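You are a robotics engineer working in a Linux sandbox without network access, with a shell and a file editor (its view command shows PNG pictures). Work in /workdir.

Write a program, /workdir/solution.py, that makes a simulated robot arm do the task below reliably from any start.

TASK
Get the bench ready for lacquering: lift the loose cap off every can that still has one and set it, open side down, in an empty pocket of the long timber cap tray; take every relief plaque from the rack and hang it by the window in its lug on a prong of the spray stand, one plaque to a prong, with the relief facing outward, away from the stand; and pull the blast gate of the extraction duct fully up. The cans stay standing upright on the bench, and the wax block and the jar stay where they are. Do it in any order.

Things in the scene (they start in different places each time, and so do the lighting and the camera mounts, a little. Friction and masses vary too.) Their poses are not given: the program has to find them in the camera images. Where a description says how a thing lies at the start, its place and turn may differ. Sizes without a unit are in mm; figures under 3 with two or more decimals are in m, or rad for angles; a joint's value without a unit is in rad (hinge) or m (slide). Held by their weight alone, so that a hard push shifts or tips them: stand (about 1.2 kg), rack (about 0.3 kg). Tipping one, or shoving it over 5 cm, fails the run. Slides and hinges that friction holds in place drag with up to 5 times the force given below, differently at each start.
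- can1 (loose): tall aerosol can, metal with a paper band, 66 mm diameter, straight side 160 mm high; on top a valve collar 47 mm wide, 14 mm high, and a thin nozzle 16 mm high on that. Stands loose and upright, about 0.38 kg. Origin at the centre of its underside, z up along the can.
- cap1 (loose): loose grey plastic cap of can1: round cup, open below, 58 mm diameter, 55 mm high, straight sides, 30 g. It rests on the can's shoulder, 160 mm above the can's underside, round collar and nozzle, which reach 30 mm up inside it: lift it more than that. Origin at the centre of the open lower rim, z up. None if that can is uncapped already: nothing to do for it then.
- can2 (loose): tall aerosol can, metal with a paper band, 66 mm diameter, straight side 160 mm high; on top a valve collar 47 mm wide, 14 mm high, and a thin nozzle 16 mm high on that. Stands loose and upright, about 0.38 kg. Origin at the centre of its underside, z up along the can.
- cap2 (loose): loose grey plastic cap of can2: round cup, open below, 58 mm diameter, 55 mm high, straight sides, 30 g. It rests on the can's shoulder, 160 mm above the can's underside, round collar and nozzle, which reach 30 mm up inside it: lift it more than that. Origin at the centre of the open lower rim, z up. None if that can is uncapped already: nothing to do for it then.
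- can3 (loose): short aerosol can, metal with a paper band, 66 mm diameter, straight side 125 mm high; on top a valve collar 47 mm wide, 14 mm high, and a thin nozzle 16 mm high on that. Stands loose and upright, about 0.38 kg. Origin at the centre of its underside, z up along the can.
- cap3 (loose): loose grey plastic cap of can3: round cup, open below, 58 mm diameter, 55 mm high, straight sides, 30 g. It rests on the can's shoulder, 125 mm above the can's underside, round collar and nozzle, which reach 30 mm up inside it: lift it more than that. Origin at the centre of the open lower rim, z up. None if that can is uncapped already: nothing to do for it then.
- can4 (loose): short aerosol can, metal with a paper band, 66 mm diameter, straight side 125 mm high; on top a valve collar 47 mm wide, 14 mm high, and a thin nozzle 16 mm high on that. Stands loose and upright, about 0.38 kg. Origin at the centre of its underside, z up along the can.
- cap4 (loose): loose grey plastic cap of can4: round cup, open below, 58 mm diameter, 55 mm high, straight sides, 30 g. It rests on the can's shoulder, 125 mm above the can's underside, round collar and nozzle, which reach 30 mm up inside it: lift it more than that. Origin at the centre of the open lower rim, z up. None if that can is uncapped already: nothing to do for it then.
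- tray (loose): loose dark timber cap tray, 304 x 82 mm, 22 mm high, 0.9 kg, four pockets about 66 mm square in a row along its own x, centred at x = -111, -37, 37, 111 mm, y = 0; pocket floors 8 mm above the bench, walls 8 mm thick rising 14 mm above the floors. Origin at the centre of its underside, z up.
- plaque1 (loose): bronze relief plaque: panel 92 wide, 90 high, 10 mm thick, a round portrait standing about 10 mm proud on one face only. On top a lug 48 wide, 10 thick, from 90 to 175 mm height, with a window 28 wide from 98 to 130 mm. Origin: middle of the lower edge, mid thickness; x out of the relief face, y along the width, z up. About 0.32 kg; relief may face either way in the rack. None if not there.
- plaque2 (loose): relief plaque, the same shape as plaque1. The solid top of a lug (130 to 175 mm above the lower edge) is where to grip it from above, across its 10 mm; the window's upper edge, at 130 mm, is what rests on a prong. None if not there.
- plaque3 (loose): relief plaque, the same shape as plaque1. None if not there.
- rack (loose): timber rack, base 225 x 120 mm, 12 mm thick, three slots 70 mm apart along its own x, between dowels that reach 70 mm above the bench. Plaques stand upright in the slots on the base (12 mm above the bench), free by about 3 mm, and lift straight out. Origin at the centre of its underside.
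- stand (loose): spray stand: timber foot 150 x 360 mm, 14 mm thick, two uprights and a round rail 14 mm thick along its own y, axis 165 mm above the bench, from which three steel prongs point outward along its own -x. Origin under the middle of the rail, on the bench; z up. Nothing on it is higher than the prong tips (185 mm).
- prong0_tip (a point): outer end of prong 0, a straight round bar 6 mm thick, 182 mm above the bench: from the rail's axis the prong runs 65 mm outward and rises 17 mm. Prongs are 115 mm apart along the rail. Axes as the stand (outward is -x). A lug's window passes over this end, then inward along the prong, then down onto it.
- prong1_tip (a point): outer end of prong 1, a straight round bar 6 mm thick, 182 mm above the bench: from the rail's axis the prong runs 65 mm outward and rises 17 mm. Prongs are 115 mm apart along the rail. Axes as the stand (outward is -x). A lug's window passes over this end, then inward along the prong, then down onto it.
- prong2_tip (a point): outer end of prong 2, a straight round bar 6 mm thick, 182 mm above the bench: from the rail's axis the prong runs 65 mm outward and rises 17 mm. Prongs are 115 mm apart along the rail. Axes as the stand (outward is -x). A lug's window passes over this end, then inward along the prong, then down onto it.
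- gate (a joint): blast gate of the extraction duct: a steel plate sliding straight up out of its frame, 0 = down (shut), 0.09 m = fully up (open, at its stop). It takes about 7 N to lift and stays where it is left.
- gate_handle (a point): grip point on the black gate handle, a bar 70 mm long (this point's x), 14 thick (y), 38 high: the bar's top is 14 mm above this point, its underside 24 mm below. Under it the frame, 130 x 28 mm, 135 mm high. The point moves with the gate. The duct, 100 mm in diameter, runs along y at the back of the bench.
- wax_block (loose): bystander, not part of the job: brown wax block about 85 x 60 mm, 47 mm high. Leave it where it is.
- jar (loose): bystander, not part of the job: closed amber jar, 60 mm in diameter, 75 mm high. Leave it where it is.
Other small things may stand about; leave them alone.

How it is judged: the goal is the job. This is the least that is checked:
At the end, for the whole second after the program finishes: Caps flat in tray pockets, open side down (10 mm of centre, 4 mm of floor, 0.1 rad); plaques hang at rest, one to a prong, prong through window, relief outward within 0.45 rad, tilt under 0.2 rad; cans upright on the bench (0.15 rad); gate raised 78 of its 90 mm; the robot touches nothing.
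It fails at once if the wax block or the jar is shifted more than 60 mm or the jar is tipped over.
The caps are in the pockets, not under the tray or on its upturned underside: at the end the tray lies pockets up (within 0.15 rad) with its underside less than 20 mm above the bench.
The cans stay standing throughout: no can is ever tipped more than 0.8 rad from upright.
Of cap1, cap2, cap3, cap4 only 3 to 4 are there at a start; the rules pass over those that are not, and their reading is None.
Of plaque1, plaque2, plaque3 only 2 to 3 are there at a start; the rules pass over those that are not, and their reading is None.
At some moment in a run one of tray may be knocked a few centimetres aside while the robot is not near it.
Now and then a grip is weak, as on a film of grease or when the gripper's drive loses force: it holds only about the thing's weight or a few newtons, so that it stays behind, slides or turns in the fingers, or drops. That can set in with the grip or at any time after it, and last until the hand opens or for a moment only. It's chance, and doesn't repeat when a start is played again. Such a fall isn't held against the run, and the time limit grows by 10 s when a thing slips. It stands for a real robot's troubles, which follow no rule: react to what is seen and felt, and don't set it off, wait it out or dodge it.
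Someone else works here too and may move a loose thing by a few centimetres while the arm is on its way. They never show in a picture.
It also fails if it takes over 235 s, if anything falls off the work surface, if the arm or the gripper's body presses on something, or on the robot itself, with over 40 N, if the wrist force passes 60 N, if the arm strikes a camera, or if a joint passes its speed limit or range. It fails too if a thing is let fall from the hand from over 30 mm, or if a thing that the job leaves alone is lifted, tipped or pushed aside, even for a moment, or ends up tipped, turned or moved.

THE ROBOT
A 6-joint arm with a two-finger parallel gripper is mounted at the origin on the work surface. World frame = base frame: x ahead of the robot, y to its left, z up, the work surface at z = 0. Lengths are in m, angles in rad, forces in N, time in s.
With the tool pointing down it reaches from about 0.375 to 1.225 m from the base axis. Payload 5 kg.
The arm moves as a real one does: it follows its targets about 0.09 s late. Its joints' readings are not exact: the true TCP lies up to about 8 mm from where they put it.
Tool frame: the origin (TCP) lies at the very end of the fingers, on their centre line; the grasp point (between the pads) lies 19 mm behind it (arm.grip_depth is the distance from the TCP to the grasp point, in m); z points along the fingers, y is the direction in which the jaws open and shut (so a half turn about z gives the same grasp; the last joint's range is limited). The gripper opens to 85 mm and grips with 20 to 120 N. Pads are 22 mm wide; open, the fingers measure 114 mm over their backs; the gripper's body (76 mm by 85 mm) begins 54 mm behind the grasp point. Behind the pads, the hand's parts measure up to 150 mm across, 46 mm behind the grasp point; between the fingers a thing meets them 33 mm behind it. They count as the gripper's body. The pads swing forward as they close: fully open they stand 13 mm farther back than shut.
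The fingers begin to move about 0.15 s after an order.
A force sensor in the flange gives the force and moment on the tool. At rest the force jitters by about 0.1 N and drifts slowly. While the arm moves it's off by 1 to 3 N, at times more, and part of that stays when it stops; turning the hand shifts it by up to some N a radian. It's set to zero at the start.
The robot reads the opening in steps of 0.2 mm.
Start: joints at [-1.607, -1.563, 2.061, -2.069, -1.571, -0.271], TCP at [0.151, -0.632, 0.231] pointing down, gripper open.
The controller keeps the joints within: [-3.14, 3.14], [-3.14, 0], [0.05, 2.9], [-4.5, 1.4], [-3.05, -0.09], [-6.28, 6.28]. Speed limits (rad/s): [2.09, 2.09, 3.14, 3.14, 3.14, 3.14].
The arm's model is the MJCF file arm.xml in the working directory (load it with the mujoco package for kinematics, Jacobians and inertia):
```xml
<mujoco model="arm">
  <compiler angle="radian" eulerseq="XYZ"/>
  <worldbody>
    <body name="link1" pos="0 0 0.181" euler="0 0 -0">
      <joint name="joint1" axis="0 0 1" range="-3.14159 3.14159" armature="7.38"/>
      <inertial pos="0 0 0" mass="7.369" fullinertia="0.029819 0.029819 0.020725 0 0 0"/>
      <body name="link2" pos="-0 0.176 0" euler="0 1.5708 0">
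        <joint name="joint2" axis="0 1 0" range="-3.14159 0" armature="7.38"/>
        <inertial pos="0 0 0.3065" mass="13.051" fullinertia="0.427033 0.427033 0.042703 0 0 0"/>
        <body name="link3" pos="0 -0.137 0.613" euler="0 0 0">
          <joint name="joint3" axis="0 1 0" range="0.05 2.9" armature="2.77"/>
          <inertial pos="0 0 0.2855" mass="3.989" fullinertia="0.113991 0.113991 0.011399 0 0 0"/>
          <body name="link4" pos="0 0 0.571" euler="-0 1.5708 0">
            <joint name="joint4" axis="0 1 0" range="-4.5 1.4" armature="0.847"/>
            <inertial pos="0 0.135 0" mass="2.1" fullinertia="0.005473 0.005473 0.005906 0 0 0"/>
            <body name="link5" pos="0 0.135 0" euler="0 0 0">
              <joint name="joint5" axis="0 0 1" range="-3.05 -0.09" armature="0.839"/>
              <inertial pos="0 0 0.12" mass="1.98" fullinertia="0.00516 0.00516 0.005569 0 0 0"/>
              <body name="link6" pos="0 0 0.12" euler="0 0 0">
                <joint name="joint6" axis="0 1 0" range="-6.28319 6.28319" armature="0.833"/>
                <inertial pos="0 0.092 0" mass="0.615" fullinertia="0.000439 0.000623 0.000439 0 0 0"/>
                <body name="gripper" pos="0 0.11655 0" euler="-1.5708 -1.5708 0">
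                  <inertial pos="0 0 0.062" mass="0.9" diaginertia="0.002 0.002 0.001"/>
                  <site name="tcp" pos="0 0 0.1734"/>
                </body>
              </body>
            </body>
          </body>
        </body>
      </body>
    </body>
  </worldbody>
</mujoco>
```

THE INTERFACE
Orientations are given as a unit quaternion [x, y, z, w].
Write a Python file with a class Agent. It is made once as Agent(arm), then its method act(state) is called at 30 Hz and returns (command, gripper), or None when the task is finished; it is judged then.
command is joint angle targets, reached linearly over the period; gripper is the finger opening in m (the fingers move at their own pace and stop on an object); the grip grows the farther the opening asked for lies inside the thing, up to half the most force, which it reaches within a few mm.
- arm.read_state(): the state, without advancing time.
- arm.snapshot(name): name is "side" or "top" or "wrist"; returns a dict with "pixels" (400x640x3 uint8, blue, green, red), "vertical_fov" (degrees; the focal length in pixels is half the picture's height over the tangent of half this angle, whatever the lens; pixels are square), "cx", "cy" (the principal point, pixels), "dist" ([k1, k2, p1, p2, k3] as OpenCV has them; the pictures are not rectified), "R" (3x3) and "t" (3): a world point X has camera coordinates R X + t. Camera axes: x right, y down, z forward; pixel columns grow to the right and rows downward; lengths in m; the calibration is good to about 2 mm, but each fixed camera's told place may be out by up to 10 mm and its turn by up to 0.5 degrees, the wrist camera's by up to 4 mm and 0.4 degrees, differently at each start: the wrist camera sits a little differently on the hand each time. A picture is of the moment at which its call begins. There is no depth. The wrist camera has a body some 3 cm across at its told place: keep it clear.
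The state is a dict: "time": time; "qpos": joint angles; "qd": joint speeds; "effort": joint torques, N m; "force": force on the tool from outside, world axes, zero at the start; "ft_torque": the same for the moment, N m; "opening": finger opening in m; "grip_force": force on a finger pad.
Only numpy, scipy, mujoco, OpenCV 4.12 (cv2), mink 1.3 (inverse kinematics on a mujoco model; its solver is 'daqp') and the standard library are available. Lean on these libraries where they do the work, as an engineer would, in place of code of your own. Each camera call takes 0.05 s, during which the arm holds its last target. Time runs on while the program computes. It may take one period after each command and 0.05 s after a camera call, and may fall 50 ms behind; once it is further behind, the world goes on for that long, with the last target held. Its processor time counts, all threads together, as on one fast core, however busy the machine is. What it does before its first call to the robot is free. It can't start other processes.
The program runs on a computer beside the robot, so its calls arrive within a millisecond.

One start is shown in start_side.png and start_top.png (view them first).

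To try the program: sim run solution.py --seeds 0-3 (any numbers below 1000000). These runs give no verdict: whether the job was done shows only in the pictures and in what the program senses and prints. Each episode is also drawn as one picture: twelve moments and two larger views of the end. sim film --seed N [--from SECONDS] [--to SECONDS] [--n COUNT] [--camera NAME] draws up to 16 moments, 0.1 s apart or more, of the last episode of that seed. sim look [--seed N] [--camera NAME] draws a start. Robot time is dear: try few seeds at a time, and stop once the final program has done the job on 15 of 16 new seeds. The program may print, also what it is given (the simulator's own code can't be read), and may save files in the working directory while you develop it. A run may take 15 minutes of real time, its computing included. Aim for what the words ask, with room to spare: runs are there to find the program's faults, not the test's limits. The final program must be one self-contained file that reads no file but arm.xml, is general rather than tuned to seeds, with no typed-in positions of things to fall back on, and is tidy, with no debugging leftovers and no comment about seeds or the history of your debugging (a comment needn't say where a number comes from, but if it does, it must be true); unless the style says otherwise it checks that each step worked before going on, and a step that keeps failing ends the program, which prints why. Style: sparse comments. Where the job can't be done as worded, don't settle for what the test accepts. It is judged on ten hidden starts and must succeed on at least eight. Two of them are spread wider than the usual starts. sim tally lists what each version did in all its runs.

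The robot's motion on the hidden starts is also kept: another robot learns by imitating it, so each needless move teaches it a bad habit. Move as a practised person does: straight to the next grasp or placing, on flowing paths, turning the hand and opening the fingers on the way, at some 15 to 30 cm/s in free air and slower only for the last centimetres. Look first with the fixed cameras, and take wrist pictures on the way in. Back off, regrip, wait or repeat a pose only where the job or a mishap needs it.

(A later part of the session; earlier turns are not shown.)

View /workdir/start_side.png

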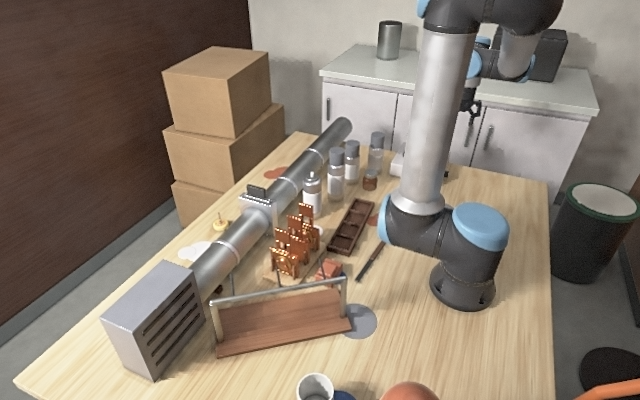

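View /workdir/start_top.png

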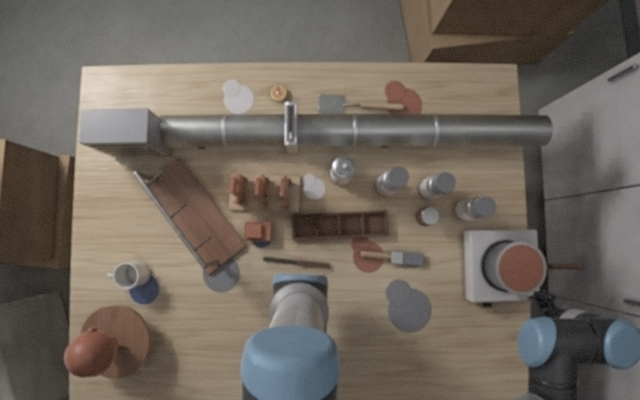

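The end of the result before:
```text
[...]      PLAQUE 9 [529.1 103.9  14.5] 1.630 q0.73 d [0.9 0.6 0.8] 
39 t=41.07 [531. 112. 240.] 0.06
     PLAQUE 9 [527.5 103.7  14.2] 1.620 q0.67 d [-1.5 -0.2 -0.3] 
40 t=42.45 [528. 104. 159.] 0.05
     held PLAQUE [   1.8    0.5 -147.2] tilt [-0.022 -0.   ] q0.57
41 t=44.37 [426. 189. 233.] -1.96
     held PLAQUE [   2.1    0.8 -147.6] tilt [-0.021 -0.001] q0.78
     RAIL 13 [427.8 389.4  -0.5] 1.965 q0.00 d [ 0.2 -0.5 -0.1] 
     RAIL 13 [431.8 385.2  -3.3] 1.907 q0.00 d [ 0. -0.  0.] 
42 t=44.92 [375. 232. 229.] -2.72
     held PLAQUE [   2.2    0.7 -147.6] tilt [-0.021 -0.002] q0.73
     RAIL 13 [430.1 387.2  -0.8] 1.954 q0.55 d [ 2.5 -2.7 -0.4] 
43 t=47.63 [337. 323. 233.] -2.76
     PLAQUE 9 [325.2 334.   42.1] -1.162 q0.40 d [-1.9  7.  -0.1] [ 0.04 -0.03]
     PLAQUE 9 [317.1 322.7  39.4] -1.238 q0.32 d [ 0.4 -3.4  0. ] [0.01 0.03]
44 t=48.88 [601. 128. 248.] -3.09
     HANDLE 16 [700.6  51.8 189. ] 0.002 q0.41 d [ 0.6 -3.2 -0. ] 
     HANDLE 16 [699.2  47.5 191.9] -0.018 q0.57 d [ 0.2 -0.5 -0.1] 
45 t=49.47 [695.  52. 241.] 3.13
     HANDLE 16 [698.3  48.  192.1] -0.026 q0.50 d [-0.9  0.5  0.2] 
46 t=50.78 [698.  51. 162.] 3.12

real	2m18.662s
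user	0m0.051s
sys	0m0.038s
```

```bash
cd /workdir; python show.py 5d53 t 5 5.5;echo; python show.py 5d53 t 7.3 8.5 2; echo; python show.py 5d53 t 13.7 14.8 2; echo; python show.py 5d53 t 27.3 27.9 2; echo; python show.py 5d53 t 29.4 30.9 2;echo; python show.py 5d53 t 37.6 39.4 2; echo; python show.py 5d53 t 50.3 52 1; python show.py 5d53 i 27 44.5
```

View /workdir/v/a.png

View /workdir/pics/film_18_0.png

```text
5.03 [ 478.5 -520.3  145.9] -1.99 tz145.9 F [ 3.1 -1.8 -0.5] o79.9/56 g0 cpu0 0 pick_cap>take>until
5.06 [ 478.5 -520.4  145.9] -1.99 tz145.9 F [ 3.3 -1.9 -0.4] o79.9/56 g0 cpu0 0 pick_cap>take>until
5.09 [ 478.5 -520.4  145.8] -1.99 tz145.9 F [ 3.4 -1.8 -0.4] o78.5/56 g0 cpu0 0 pick_cap>take>until
5.12 [ 478.5 -520.5  145.9] -1.99 tz145.9 F [ 2.8 -2.  -0.3] o74.3/56 g0 cpu1 0 pick_cap>take>until
5.16 [ 478.5 -520.5  145.8] -1.99 tz145.9 F [ 2.9 -2.  -0.3] o69.7/56 g0 cpu0 0 pick_cap>take>until
5.19 [ 478.6 -520.5  145.9] -1.99 tz145.9 F [ 3.2 -2.1 -0. ] o65.0/56 g0 cpu0 0 pick_cap>take>until
5.22 [ 478.6 -520.5  145.9] -1.99 tz145.9 F [ 3.2 -1.9 -0.2] o60.3/56 g0 cpu1 0 pick_cap>take>until
5.26 [ 478.6 -520.6  146. ] -1.99 tz145.9 F [ 3.2 -2.6  7.2] o57.3/56 g35 cpu0 0 uncap>pick_cap>take
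5.29 [ 478.7 -520.7  146.2] -1.99 tz145.9 F [ 3.2 -2.4  2.7] o57.3/56 g41 cpu27 0 take>check_load>locate
5.38 [ 478.7 -520.7  146.2] -1.99 tz146.0 F [ 3.4 -2.2  2.6] o57.3/56 g41 cpu13 44 place_cap>approach>until
5.41 [ 478.7 -520.7  146.2] -1.99 tz146.5 F [ 3.4 -2.3  2.6] o57.3/56 g41 cpu0 44 place_cap>approach>until
5.44 [ 478.7 -520.7  146.2] -1.99 tz147.6 F [ 3.3 -2.5  1.9] o57.3/56 g41 cpu0 44 place_cap>approach>until
5.47 [ 478.6 -520.6  146.3] -1.99 tz149.8 F [ 3.2 -2.2 -0.5] o57.3/56 g41 cpu0 44 place_cap>approach>until

7.31 [ 469.3 -377.4   47.5] -1.99 tz40.3 F [ 4.  -2.2 -0.5] o57.3/56 g41 cpu0 1 place_cap>feel>until
7.38 [ 469.3 -377.5   43.3] -1.99 tz36.6 F [ 4.2 -1.8 -0.2] o57.3/56 g41 cpu0 1 place_cap>feel>until
7.44 [ 469.3 -377.5   39.4] -1.99 tz33.9 F [ 3.2 -1.5 -0.9] o57.3/56 g41 cpu0 1 place_cap>feel>until
7.51 [ 469.3 -377.5   36. ] -1.99 tz32.4 F [ 3.6 -1.2 -0.7] o57.3/56 g41 cpu1 1 place_cap>feel>until
7.58 [ 469.3 -377.4   33.6] -1.99 tz31.8 F [ 4.1 -1.3 -1. ] o57.3/56 g41 cpu0 1 place_cap>feel>until
7.64 [ 469.3 -377.4   32.3] -1.99 tz31.2 F [ 3.9 -1.5 -0.6] o57.3/56 g41 cpu0 1 place_cap>feel>until
7.71 [ 469.3 -377.5   31.6] -1.99 tz30.7 F [ 3.7 -1.2 -0.3] o57.3/56 g41 cpu1 1 place_cap>feel>until
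7.78 [ 469.3 -377.5   31.1] -1.99 tz30.2 F [ 4.  -1.2 -0.4] o57.3/56 g41 cpu0 1 place_cap>feel>until
7.84 [ 469.3 -377.5   30.5] -1.99 tz29.6 F [ 4.2 -1.5 -0.1] o57.3/56 g41 cpu0 1 place_cap>feel>until
7.91 [ 469.4 -377.5   30. ] -1.99 tz29.1 F [ 4.  -1.3  0. ] o57.3/56 g41 cpu1 1 place_cap>feel>until
7.97 [ 469.4 -377.5   29.5] -1.99 tz28.6 F [ 3.5 -1.9 -0.3] o57.3/56 g41 cpu0 1 place_cap>feel>until
8.04 [ 469.4 -377.5   29. ] -1.99 tz28.0 F [ 3.7 -1.4 -0.2] o57.3/56 g41 cpu1 1 place_cap>feel>until
8.11 [ 469.4 -377.5   28.4] -1.99 tz27.5 F [ 4.2 -1.6 -0.1] o57.3/56 g41 cpu0 0 place_cap>feel>until
8.18 [ 469.4 -377.6   28. ] -1.99 tz28.3 F [ 1.5  1.2 11.2] o57.3/68 g42 cpu0 0 place_cap>release>until
8.24 [ 469.6 -377.8   28.1] -1.99 tz28.3 F [ 3.9 -1.1  3.7] o57.3/68 g42 cpu0 0 place_cap>release>until
8.31 [ 469.5 -377.7   28.3] -1.99 tz28.3 F [ 3.4 -1.9  0.3] o57.3/68 g41 cpu0 0 place_cap>release>until
8.38 [ 469.4 -377.6   28.3] -1.99 tz28.4 F [ 3.6 -1.9  0.1] o63.1/68 g0 cpu9 44 pick_cap>approach>until
8.44 [ 469.4 -377.6   28.4] -1.99 tz30.1 F [ 3.2 -1.8  0.3] o67.8/68 g0 cpu0 44 pick_cap>approach>until

13.71 [ 402.9 -244.7   41.5] -1.60 tz34.7 F [ 1.2 -0.6 -0.3] o57.1/56 g32 cpu1 1 place_cap>feel>until
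13.78 [ 402.9 -244.7   37.6] -1.60 tz31.9 F [ 1.5 -0.5  0.5] o57.1/56 g32 cpu1 1 place_cap>feel>until
13.84 [ 402.9 -244.6   34.1] -1.60 tz30.3 F [ 0.9 -0.8 -0.2] o57.1/56 g32 cpu0 1 place_cap>feel>until
13.91 [ 402.9 -244.6   31.7] -1.60 tz29.6 F [ 0.9 -0.2  0.2] o57.1/56 g32 cpu2 1 place_cap>feel>until
13.97 [ 402.9 -244.6   30.3] -1.60 tz29.1 F [ 0.1 -0.1  0.9] o57.1/56 g32 cpu0 1 place_cap>feel>until
14.04 [ 402.9 -244.6   29.5] -1.60 tz28.6 F [ 1.   0.4 -0. ] o57.1/56 g32 cpu1 1 place_cap>feel>until
14.11 [ 402.9 -244.7   28.9] -1.60 tz28.0 F [1.  0.2 0.4] o57.1/56 g32 cpu0 1 place_cap>feel>until
14.18 [ 403.  -244.7   28.4] -1.60 tz27.5 F [1.  0.3 0.1] o57.1/56 g32 cpu0 1 place_cap>feel>until
14.24 [ 403.  -244.7   27.9] -1.60 tz27.0 F [ 1.1 -0.1  0.2] o57.1/56 g32 cpu0 1 place_cap>feel>until
14.31 [ 403.  -244.7   27.3] -1.60 tz26.4 F [ 1.1 -0.1  0.2] o57.1/56 g32 cpu0 1 place_cap>feel>until
14.38 [ 403.  -244.7   26.8] -1.60 tz25.9 F [ 1.2 -0.5  0.3] o57.1/56 g32 cpu0 1 place_cap>feel>until
14.44 [ 403.  -244.7   26.3] -1.60 tz25.4 F [ 1.3 -0.1  0.7] o57.1/56 g32 cpu0 0 place_cap>feel>until
14.51 [ 403.2 -244.9   26. ] -1.60 tz26.4 F [-1.3  3.8 18. ] o57.1/68 g33 cpu0 0 place_cap>release>until
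14.57 [ 403.1 -244.9   26.3] -1.60 tz26.4 F [ 1.2 -0.8  0.7] o57.1/68 g32 cpu0 0 place_cap>release>until
14.64 [ 403.1 -244.8   26.4] -1.60 tz26.4 F [ 1.1 -0.8 -0.2] o58.5/68 g0 cpu0 0 place_cap>release>until
14.71 [ 403.1 -244.8   26.4] -1.60 tz27.0 F [ 1.4 -0.5  0.1] o67.1/68 g0 cpu0 44 pick_cap>approach>until
14.78 [ 403.  -244.7   26.6] -1.60 tz30.3 F [ 1.6 -0.6 -0.3] o68.0/68 g0 cpu1 44 pick_cap>approach>until

27.32 [524.2 242.4 157.7] -3.10 tz157.8 F [ 5.1 -8.3 -0.3] o34.5/8 g0 cpu0 0 pick_plaque>take>until
27.38 [524.3 242.4 157.8] -3.10 tz157.8 F [ 4.9 -8.3 -0.1] o25.2/8 g0 cpu0 0 pick_plaque>take>until
27.45 [524.3 242.4 157.8] -3.10 tz157.8 F [ 4.9 -8.6 -0.1] o15.1/8 g0 cpu0 0 pick_plaque>take>until
27.52 [524.4 242.4 157.9] -3.10 tz157.8 F [ 6.2 -9.1  1.1] o9.3/8 g58 cpu0 0 hang>pick_plaque>take
27.63 [524.4 242.4 157.9] -3.10 tz157.9 F [ 5.3 -8.3  0.9] o9.3/8 g58 cpu8 44 place_plaque>approach>until
27.70 [524.4 242.4 157.9] -3.10 tz159.5 F [ 5.6 -8.7 -0.6] o9.3/8 g58 cpu2 44 place_plaque>approach>until
27.77 [524.1 242.3 158.3] -3.10 tz164.9 F [ 5.  -8.2 -3.5] o9.3/8 g58 cpu1 44 place_plaque>approach>until
27.83 [523.8 242.3 161. ] -3.10 tz173.9 F [ 4.1 -7.8 -4.7] o9.3/8 g58 cpu0 44 place_plaque>approach>until
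27.90 [523.7 242.3 167.1] -3.10 tz184.4 F [ 5.5 -9.7 -4.9] o9.3/8 g58 cpu0 44 place_plaque>approach>until

29.40 [449.1 337.9 210.4] -2.75 tz207.8 F [ 4.5 -7.3 -2.5] o9.3/8 g58 cpu0 3 place_plaque>feel>until
29.47 [446.9 343.3 208.8] -2.75 tz206.2 F [ 5.5 -6.3 -2.7] o9.3/8 g58 cpu0 3 place_plaque>feel>until
29.53 [444.7 348.6 207.2] -2.75 tz204.6 F [ 4.6 -4.9 -4.3] o9.3/8 g58 cpu0 2 place_plaque>feel>until
29.60 [442.5 354.  205.6] -2.75 tz202.9 F [ 4.4 -6.4 -4.2] o9.3/8 g58 cpu0 2 place_plaque>feel>until
29.67 [440.4 359.2 204. ] -2.75 tz201.1 F [ 5.4 -6.5 -4. ] o9.3/8 g58 cpu0 2 place_plaque>feel>until
29.73 [438.5 363.8 202.2] -2.75 tz199.0 F [ 4.8 -5.7 -2.9] o9.3/8 g58 cpu0 2 place_plaque>feel>until
29.80 [437.1 367.3 200.3] -2.75 tz196.7 F [ 4.8 -5.3 -2.5] o9.3/8 g58 cpu1 1 place_plaque>feel>until
29.87 [436.2 369.5 198.2] -2.75 tz194.7 F [ 4.9 -6.3 -2.8] o9.3/8 g58 cpu1 1 place_plaque>feel>until
29.93 [435.5 371.  196. ] -2.75 tz193.3 F [ 5.2 -6.  -2.7] o9.3/8 g58 cpu0 1 place_plaque>feel>until
30.00 [435.1 372.  194.2] -2.75 tz192.5 F [ 5.2 -6.3 -3.5] o9.3/8 g58 cpu0 1 place_plaque>feel>until
30.07 [434.8 372.5 192.9] -2.75 tz191.9 F [ 5.6 -7.  -2.7] o9.3/8 g58 cpu0 1 place_plaque>feel>until
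30.13 [434.8 372.7 192.1] -2.75 tz191.4 F [ 5.  -6.7 -2.4] o9.3/8 g58 cpu0 1 place_plaque>feel>until
30.20 [434.8 372.8 191.5] -2.75 tz190.9 F [ 5.4 -6.7 -2.5] o9.3/8 g58 cpu0 1 place_plaque>feel>until
30.27 [434.8 372.8 191. ] -2.75 tz190.3 F [ 5.7 -6.3 -2.3] o9.3/8 g58 cpu1 1 place_plaque>feel>until
30.33 [434.8 372.8 190.5] -2.75 tz189.8 F [ 5.3 -6.7 -2.2] o9.3/8 g58 cpu1 1 place_plaque>feel>until
30.40 [434.8 372.8 190. ] -2.75 tz189.3 F [ 5.9 -6.5 -2.6] o9.3/8 g58 cpu0 1 place_plaque>feel>until
30.47 [434.8 372.8 189.4] -2.75 tz188.7 F [ 6.  -6.5 -2.7] o9.3/8 g58 cpu0 1 place_plaque>feel>until
30.53 [434.8 372.8 188.9] -2.75 tz188.2 F [ 5.6 -6.9 -1.5] o9.3/8 g58 cpu1 1 place_plaque>feel>until
30.60 [434.9 372.8 188.5] -2.75 tz187.7 F [ 5.1 -6.9  1.5] o9.3/8 g58 cpu0 1 place_plaque>feel>until
30.67 [435.  372.9 188.2] -2.75 tz188.6 F [ 3.8 -6.3  4.8] o9.3/28 g59 cpu0 0 place_plaque>release>until
30.73 [435.  372.9 188.4] -2.75 tz188.6 F [ 4.8 -5.8  1. ] o9.3/28 g59 cpu0 0 place_plaque>release>until
30.80 [434.9 372.9 188.5] -2.75 tz188.6 F [ 5.3 -6.8 -0.1] o10.7/28 g0 cpu1 0 place_plaque>release>until
30.87 [434.9 372.9 188.5] -2.75 tz188.7 F [ 5.1 -5.5  0.2] o20.0/28 g0 cpu8 44 pick_plaque>approach>until

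37.60 [549.6 403.5 211.5] 0.39 tz208.8 F [-8.3 -6.4 -4.8] o9.3/8 g58 cpu1 2 place_plaque>feel>until
37.67 [547.6 408.3 209.8] 0.39 tz206.7 F [-8.3 -6.5 -2.8] o9.3/8 g58 cpu0 2 place_plaque>feel>until
37.73 [546.1 412.  207.9] 0.39 tz204.5 F [-7.9 -6.1 -2.7] o9.3/8 g58 cpu1 1 place_plaque>feel>until
37.80 [545.1 414.4 205.8] 0.39 tz202.4 F [-8.4 -5.6 -3.3] o9.3/8 g58 cpu0 1 place_plaque>feel>until
37.87 [544.4 415.9 203.6] 0.39 tz200.9 F [-8.7 -6.3 -3.2] o9.3/8 g58 cpu0 1 place_plaque>feel>until
37.93 [543.9 417.  201.7] 0.39 tz200.0 F [-8.5 -6.1 -3.3] o9.3/8 g58 cpu0 1 place_plaque>feel>until
38.00 [543.7 417.6 200.3] 0.39 tz199.4 F [-7.8 -5.6 -3.9] o9.3/8 g58 cpu1 1 place_plaque>feel>until
38.07 [543.6 417.8 199.5] 0.39 tz198.9 F [-8.3 -5.6 -3.6] o9.3/8 g58 cpu0 1 place_plaque>feel>until
38.13 [543.6 417.9 198.9] 0.39 tz198.3 F [-8.5 -6.5 -3.6] o9.3/8 g58 cpu0 1 place_plaque>feel>until
38.20 [543.6 417.9 198.4] 0.39 tz197.8 F [-7.7 -6.8 -2.9] o9.3/8 g58 cpu0 1 place_plaque>feel>until
38.27 [543.6 417.9 197.8] 0.39 tz197.3 F [-7.4 -6.5 -3.8] o9.3/8 g58 cpu0 1 place_plaque>feel>until
38.33 [543.6 417.9 197.3] 0.39 tz196.7 F [-6.9 -6.3 -3.6] o9.3/8 g58 cpu0 1 place_plaque>feel>until
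38.40 [543.6 417.9 196.8] 0.39 tz196.2 F [-7.7 -6.8 -2.9] o9.3/8 g58 cpu0 1 place_plaque>feel>until
38.47 [543.6 417.9 196.2] 0.39 tz195.7 F [-7.6 -6.5 -3.2] o9.3/8 g58 cpu0 1 place_plaque>feel>until
38.53 [543.6 417.9 195.7] 0.39 tz195.1 F [-7.6 -6.  -3. ] o9.3/8 g58 cpu0 1 place_plaque>feel>until
38.60 [543.6 417.9 195.2] 0.39 tz194.6 F [-8.  -6.1 -3.7] o9.3/8 g58 cpu0 1 place_plaque>feel>until
38.67 [543.6 417.9 194.6] 0.39 tz194.1 F [-8.1 -5.9 -3.9] o9.3/8 g58 cpu0 1 place_plaque>feel>until
38.73 [543.6 417.9 194.1] 0.39 tz193.5 F [-7.8 -5.6 -3.4] o9.3/8 g58 cpu2 1 place_plaque>feel>until
38.80 [543.6 417.9 193.6] 0.39 tz193.0 F [-7.5 -6.1 -3.4] o9.3/8 g58 cpu0 1 place_plaque>feel>until
38.87 [543.6 417.9 193.1] 0.39 tz192.5 F [-7.9 -6.  -3.4] o9.3/8 g58 cpu0 0 place_plaque>feel>until
38.93 [543.6 417.9 192.5] 0.39 tz192.0 F [-7.6 -5.8 -3.8] o9.3/8 g58 cpu0 0 place_plaque>feel>until
39.00 [543.6 417.9 192. ] 0.39 tz191.7 F [-8.  -5.8 -3.3] o9.3/8 g58 cpu1 0 place_plaque>feel>until
39.07 [543.6 417.9 191.6] 0.39 tz191.6 F [-7.9 -5.5 -3.2] o9.3/28 g58 cpu0 0 place_plaque>release>until
39.13 [543.6 417.9 191.4] 0.39 tz191.6 F [-8.  -5.2 -3.4] o9.3/28 g58 cpu0 0 place_plaque>release>until
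39.20 [543.6 417.9 191.3] 0.39 tz191.6 F [-8.2 -5.3 -3.5] o9.3/28 g58 cpu0 0 place_plaque>release>until
39.27 [543.7 417.9 191.4] 0.39 tz191.6 F [-8.2 -5.3  0.1] o15.1/28 g0 cpu0 0 place_plaque>release>until
39.33 [543.8 418.  191.6] 0.39 tz192.2 F [-8.1 -5.4  0.6] o24.9/28 g0 cpu0 44 pick_plaque>approach>until
39.40 [543.8 418.  191.8] 0.39 tz195.5 F [-8.  -5.9  0.1] o28.0/28 g0 cpu0 44 pick_plaque>approach>until

50.32 [698.3  48.  168.4] 3.12 tz162.6 F [ 5.1 -9.1 -0.5] o40.1/40 g0 cpu0 0 take>feel>until
50.35 [698.2  48.  166.3] 3.12 tz162.2 F [ 4.9 -8.8  0.3] o40.1/40 g0 cpu1 0 take>feel>until
50.38 [698.1  48.  164.5] 3.12 tz162.1 F [ 5.3 -9.1 -0.8] o40.1/40 g0 cpu1 0 take>feel>until
50.42 [698.1  48.  163.3] 3.12 tz162.1 F [ 4.6 -8.9 -1.3] o40.1/11 g0 cpu1 0 open_gate>take>until
50.45 [698.1  48.  162.6] 3.12 tz162.1 F [ 4.9 -8.8 -0.8] o40.1/11 g0 cpu0 0 open_gate>take>until
50.48 [698.1  48.  162.2] 3.12 tz162.1 F [ 4.4 -8.9 -0.6] o40.1/11 g0 cpu1 0 open_gate>take>until
50.52 [698.2  48.  162. ] 3.12 tz162.1 F [ 4.4 -8.9 -0.7] o40.1/11 g0 cpu1 0 open_gate>take>until
50.55 [698.2  48.  162. ] 3.12 tz162.1 F [ 4.3 -8.6 -0.4] o40.1/11 g0 cpu0 0 open_gate>take>until
50.58 [698.2  48.  162. ] 3.12 tz162.1 F [ 4.5 -8.9 -0.1] o38.7/11 g0 cpu0 0 open_gate>take>until
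50.62 [698.3  48.  162. ] 3.12 tz162.1 F [ 4.5 -8.7 -0.5] o34.0/11 g0 cpu0 0 open_gate>take>until
50.65 [698.3  48.  162. ] 3.12 tz162.1 F [ 4.6 -8.7 -0.3] o29.1/11 g0 cpu0 0 open_gate>take>until
50.68 [698.3  48.  162.1] 3.12 tz162.1 F [ 4.7 -8.7 -0. ] o24.2/11 g0 cpu0 0 open_gate>take>until
50.72 [698.4  48.3 162.1] 3.12 tz162.1 F [ 2.8 30.8  8.7] o19.3/11 g19 cpu0 0 open_gate>take>until
50.75 [698.4  49.9 162.2] 3.12 tz162.1 F [ 6.4 59.2  9.9] o14.7/11 g33 cpu0 0 persist>open_gate>take
50.78 [698.4  50.9 162.2] 3.12 tz162.1 F [ 7.5 37.7  6.3] o13.5/11 g62 cpu21 2 persist>open_gate>until
50.87 [698.4  50.9 162.2] 3.12 tz162.4 F [ 7.8 36.2  4.7] o13.5/11 g61 cpu0 2 persist>open_gate>until
50.90 [698.4  50.9 162.2] 3.12 tz163.0 F [ 8.3 35.7  3.3] o13.5/11 g61 cpu0 2 persist>open_gate>until
50.93 [698.3  50.9 162.3] 3.12 tz164.2 F [11.1 35.7 -1.4] o13.5/11 g61 cpu0 2 persist>open_gate>until
50.97 [698.3  50.9 162.4] 3.12 tz166.0 F [ 17.9  35.2 -12.9] o13.5/11 g59 cpu0 2 persist>open_gate>until
51.00 [698.2  51.  162.6] 3.12 tz168.4 F [ 22.6  35.1 -15.4] o13.5/11 g59 cpu0 2 persist>open_gate>until
51.03 [698.2  51.  163.5] 3.12 tz171.1 F [ 22.4  35.3 -15.2] o13.5/11 g59 cpu0 2 persist>open_gate>until
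51.07 [698.2  51.  164.9] 3.12 tz174.1 F [ 22.1  35.4 -15.6] o13.5/11 g59 cpu0 2 persist>open_gate>until
51.10 [698.1  51.  166.8] 3.12 tz177.1 F [ 21.5  35.2 -16.8] o13.5/11 g59 cpu0 2 persist>open_gate>until
51.13 [698.1  51.  169.2] 3.12 tz180.1 F [ 21.2  35.3 -16.1] o13.5/11 g59 cpu0 2 persist>open_gate>until
51.17 [698.1  51.  171.9] 3.12 tz183.1 F [ 21.   35.7 -15.6] o13.5/11 g59 cpu1 2 persist>open_gate>until
51.20 [698.1  51.  174.7] 3.12 tz186.1 F [ 21.6  35.3 -15.1] o13.5/11 g59 cpu0 2 persist>open_gate>until
51.23 [698.1  51.  177.7] 3.12 tz189.1 F [ 20.5  36.1 -15.3] o13.5/11 g59 cpu0 2 persist>open_gate>until
51.27 [698.1  51.  180.6] 3.12 tz192.1 F [ 20.1  35.9 -14.5] o13.5/11 g59 cpu0 2 persist>open_gate>until
51.30 [698.1  51.  183.6] 3.12 tz195.1 F [ 19.9  35.5 -13.7] o13.5/11 g59 cpu0 2 persist>open_gate>until
51.33 [698.   51.  186.6] 3.12 tz198.1 F [ 20.3  35.4 -15.6] o13.5/11 g59 cpu1 2 persist>open_gate>until
51.37 [698.   51.  189.5] 3.12 tz201.1 F [ 19.9  34.8 -15.5] o13.5/11 g59 cpu0 2 persist>open_gate>until
51.40 [698.   51.  192.5] 3.12 tz204.1 F [ 18.2  35.1 -15.3] o13.5/11 g59 cpu0 2 persist>open_gate>until
51.43 [698.   51.  195.5] 3.12 tz207.1 F [ 18.9  36.1 -15.7] o13.5/11 g59 cpu0 2 persist>open_gate>until
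51.47 [698.   51.  198.5] 3.12 tz210.1 F [ 18.6  36.1 -14.9] o13.5/11 g59 cpu1 2 persist>open_gate>until
51.50 [698.   51.  201.5] 3.12 tz213.1 F [ 18.1  36.2 -15.7] o13.5/11 g59 cpu0 2 persist>open_gate>until
51.53 [697.9  51.  204.5] 3.12 tz216.1 F [ 17.7  35.3 -15.4] o13.5/11 g59 cpu1 2 persist>open_gate>until
51.57 [697.9  51.  207.5] 3.12 tz219.1 F [ 17.9  36.3 -15.4] o13.5/11 g59 cpu0 2 persist>open_gate>until
51.60 [697.9  51.  210.4] 3.12 tz222.1 F [ 17.7  36.  -15.9] o13.5/11 g59 cpu0 2 persist>open_gate>until
51.63 [697.9  51.  213.4] 3.12 tz225.1 F [ 16.8  35.9 -15.2] o13.5/11 g59 cpu0 2 persist>open_gate>until
51.67 [697.9  51.  216.4] 3.12 tz228.1 F [ 15.9  36.  -16.3] o13.5/11 g59 cpu0 2 persist>open_gate>until
51.70 [697.8  51.  219.4] 3.12 tz231.1 F [ 15.7  34.6 -14.7] o13.5/11 g59 cpu0 2 persist>open_gate>until
51.73 [697.8  51.  222.3] 3.12 tz234.1 F [ 15.8  35.6 -15.6] o13.5/11 g59 cpu0 2 persist>open_gate>until
51.77 [697.8  51.  225.3] 3.12 tz237.1 F [ 15.6  35.5 -15.1] o13.5/11 g59 cpu1 1 persist>open_gate>until
51.80 [697.8  51.  228.3] 3.12 tz240.0 F [ 15.7  35.2 -15.1] o13.5/11 g59 cpu0 1 persist>open_gate>until
51.83 [697.8  51.  231.3] 3.12 tz242.7 F [ 15.1  34.9 -15.4] o13.5/11 g59 cpu0 1 persist>open_gate>until
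51.87 [697.7  51.  234.2] 3.12 tz245.1 F [ 14.4  35.7 -15.8] o13.5/11 g59 cpu0 1 persist>open_gate>until
51.90 [697.7  51.  237.1] 3.12 tz247.0 F [ 13.8  35.7 -17.5] o13.5/11 g58 cpu1 1 persist>open_gate>until
```

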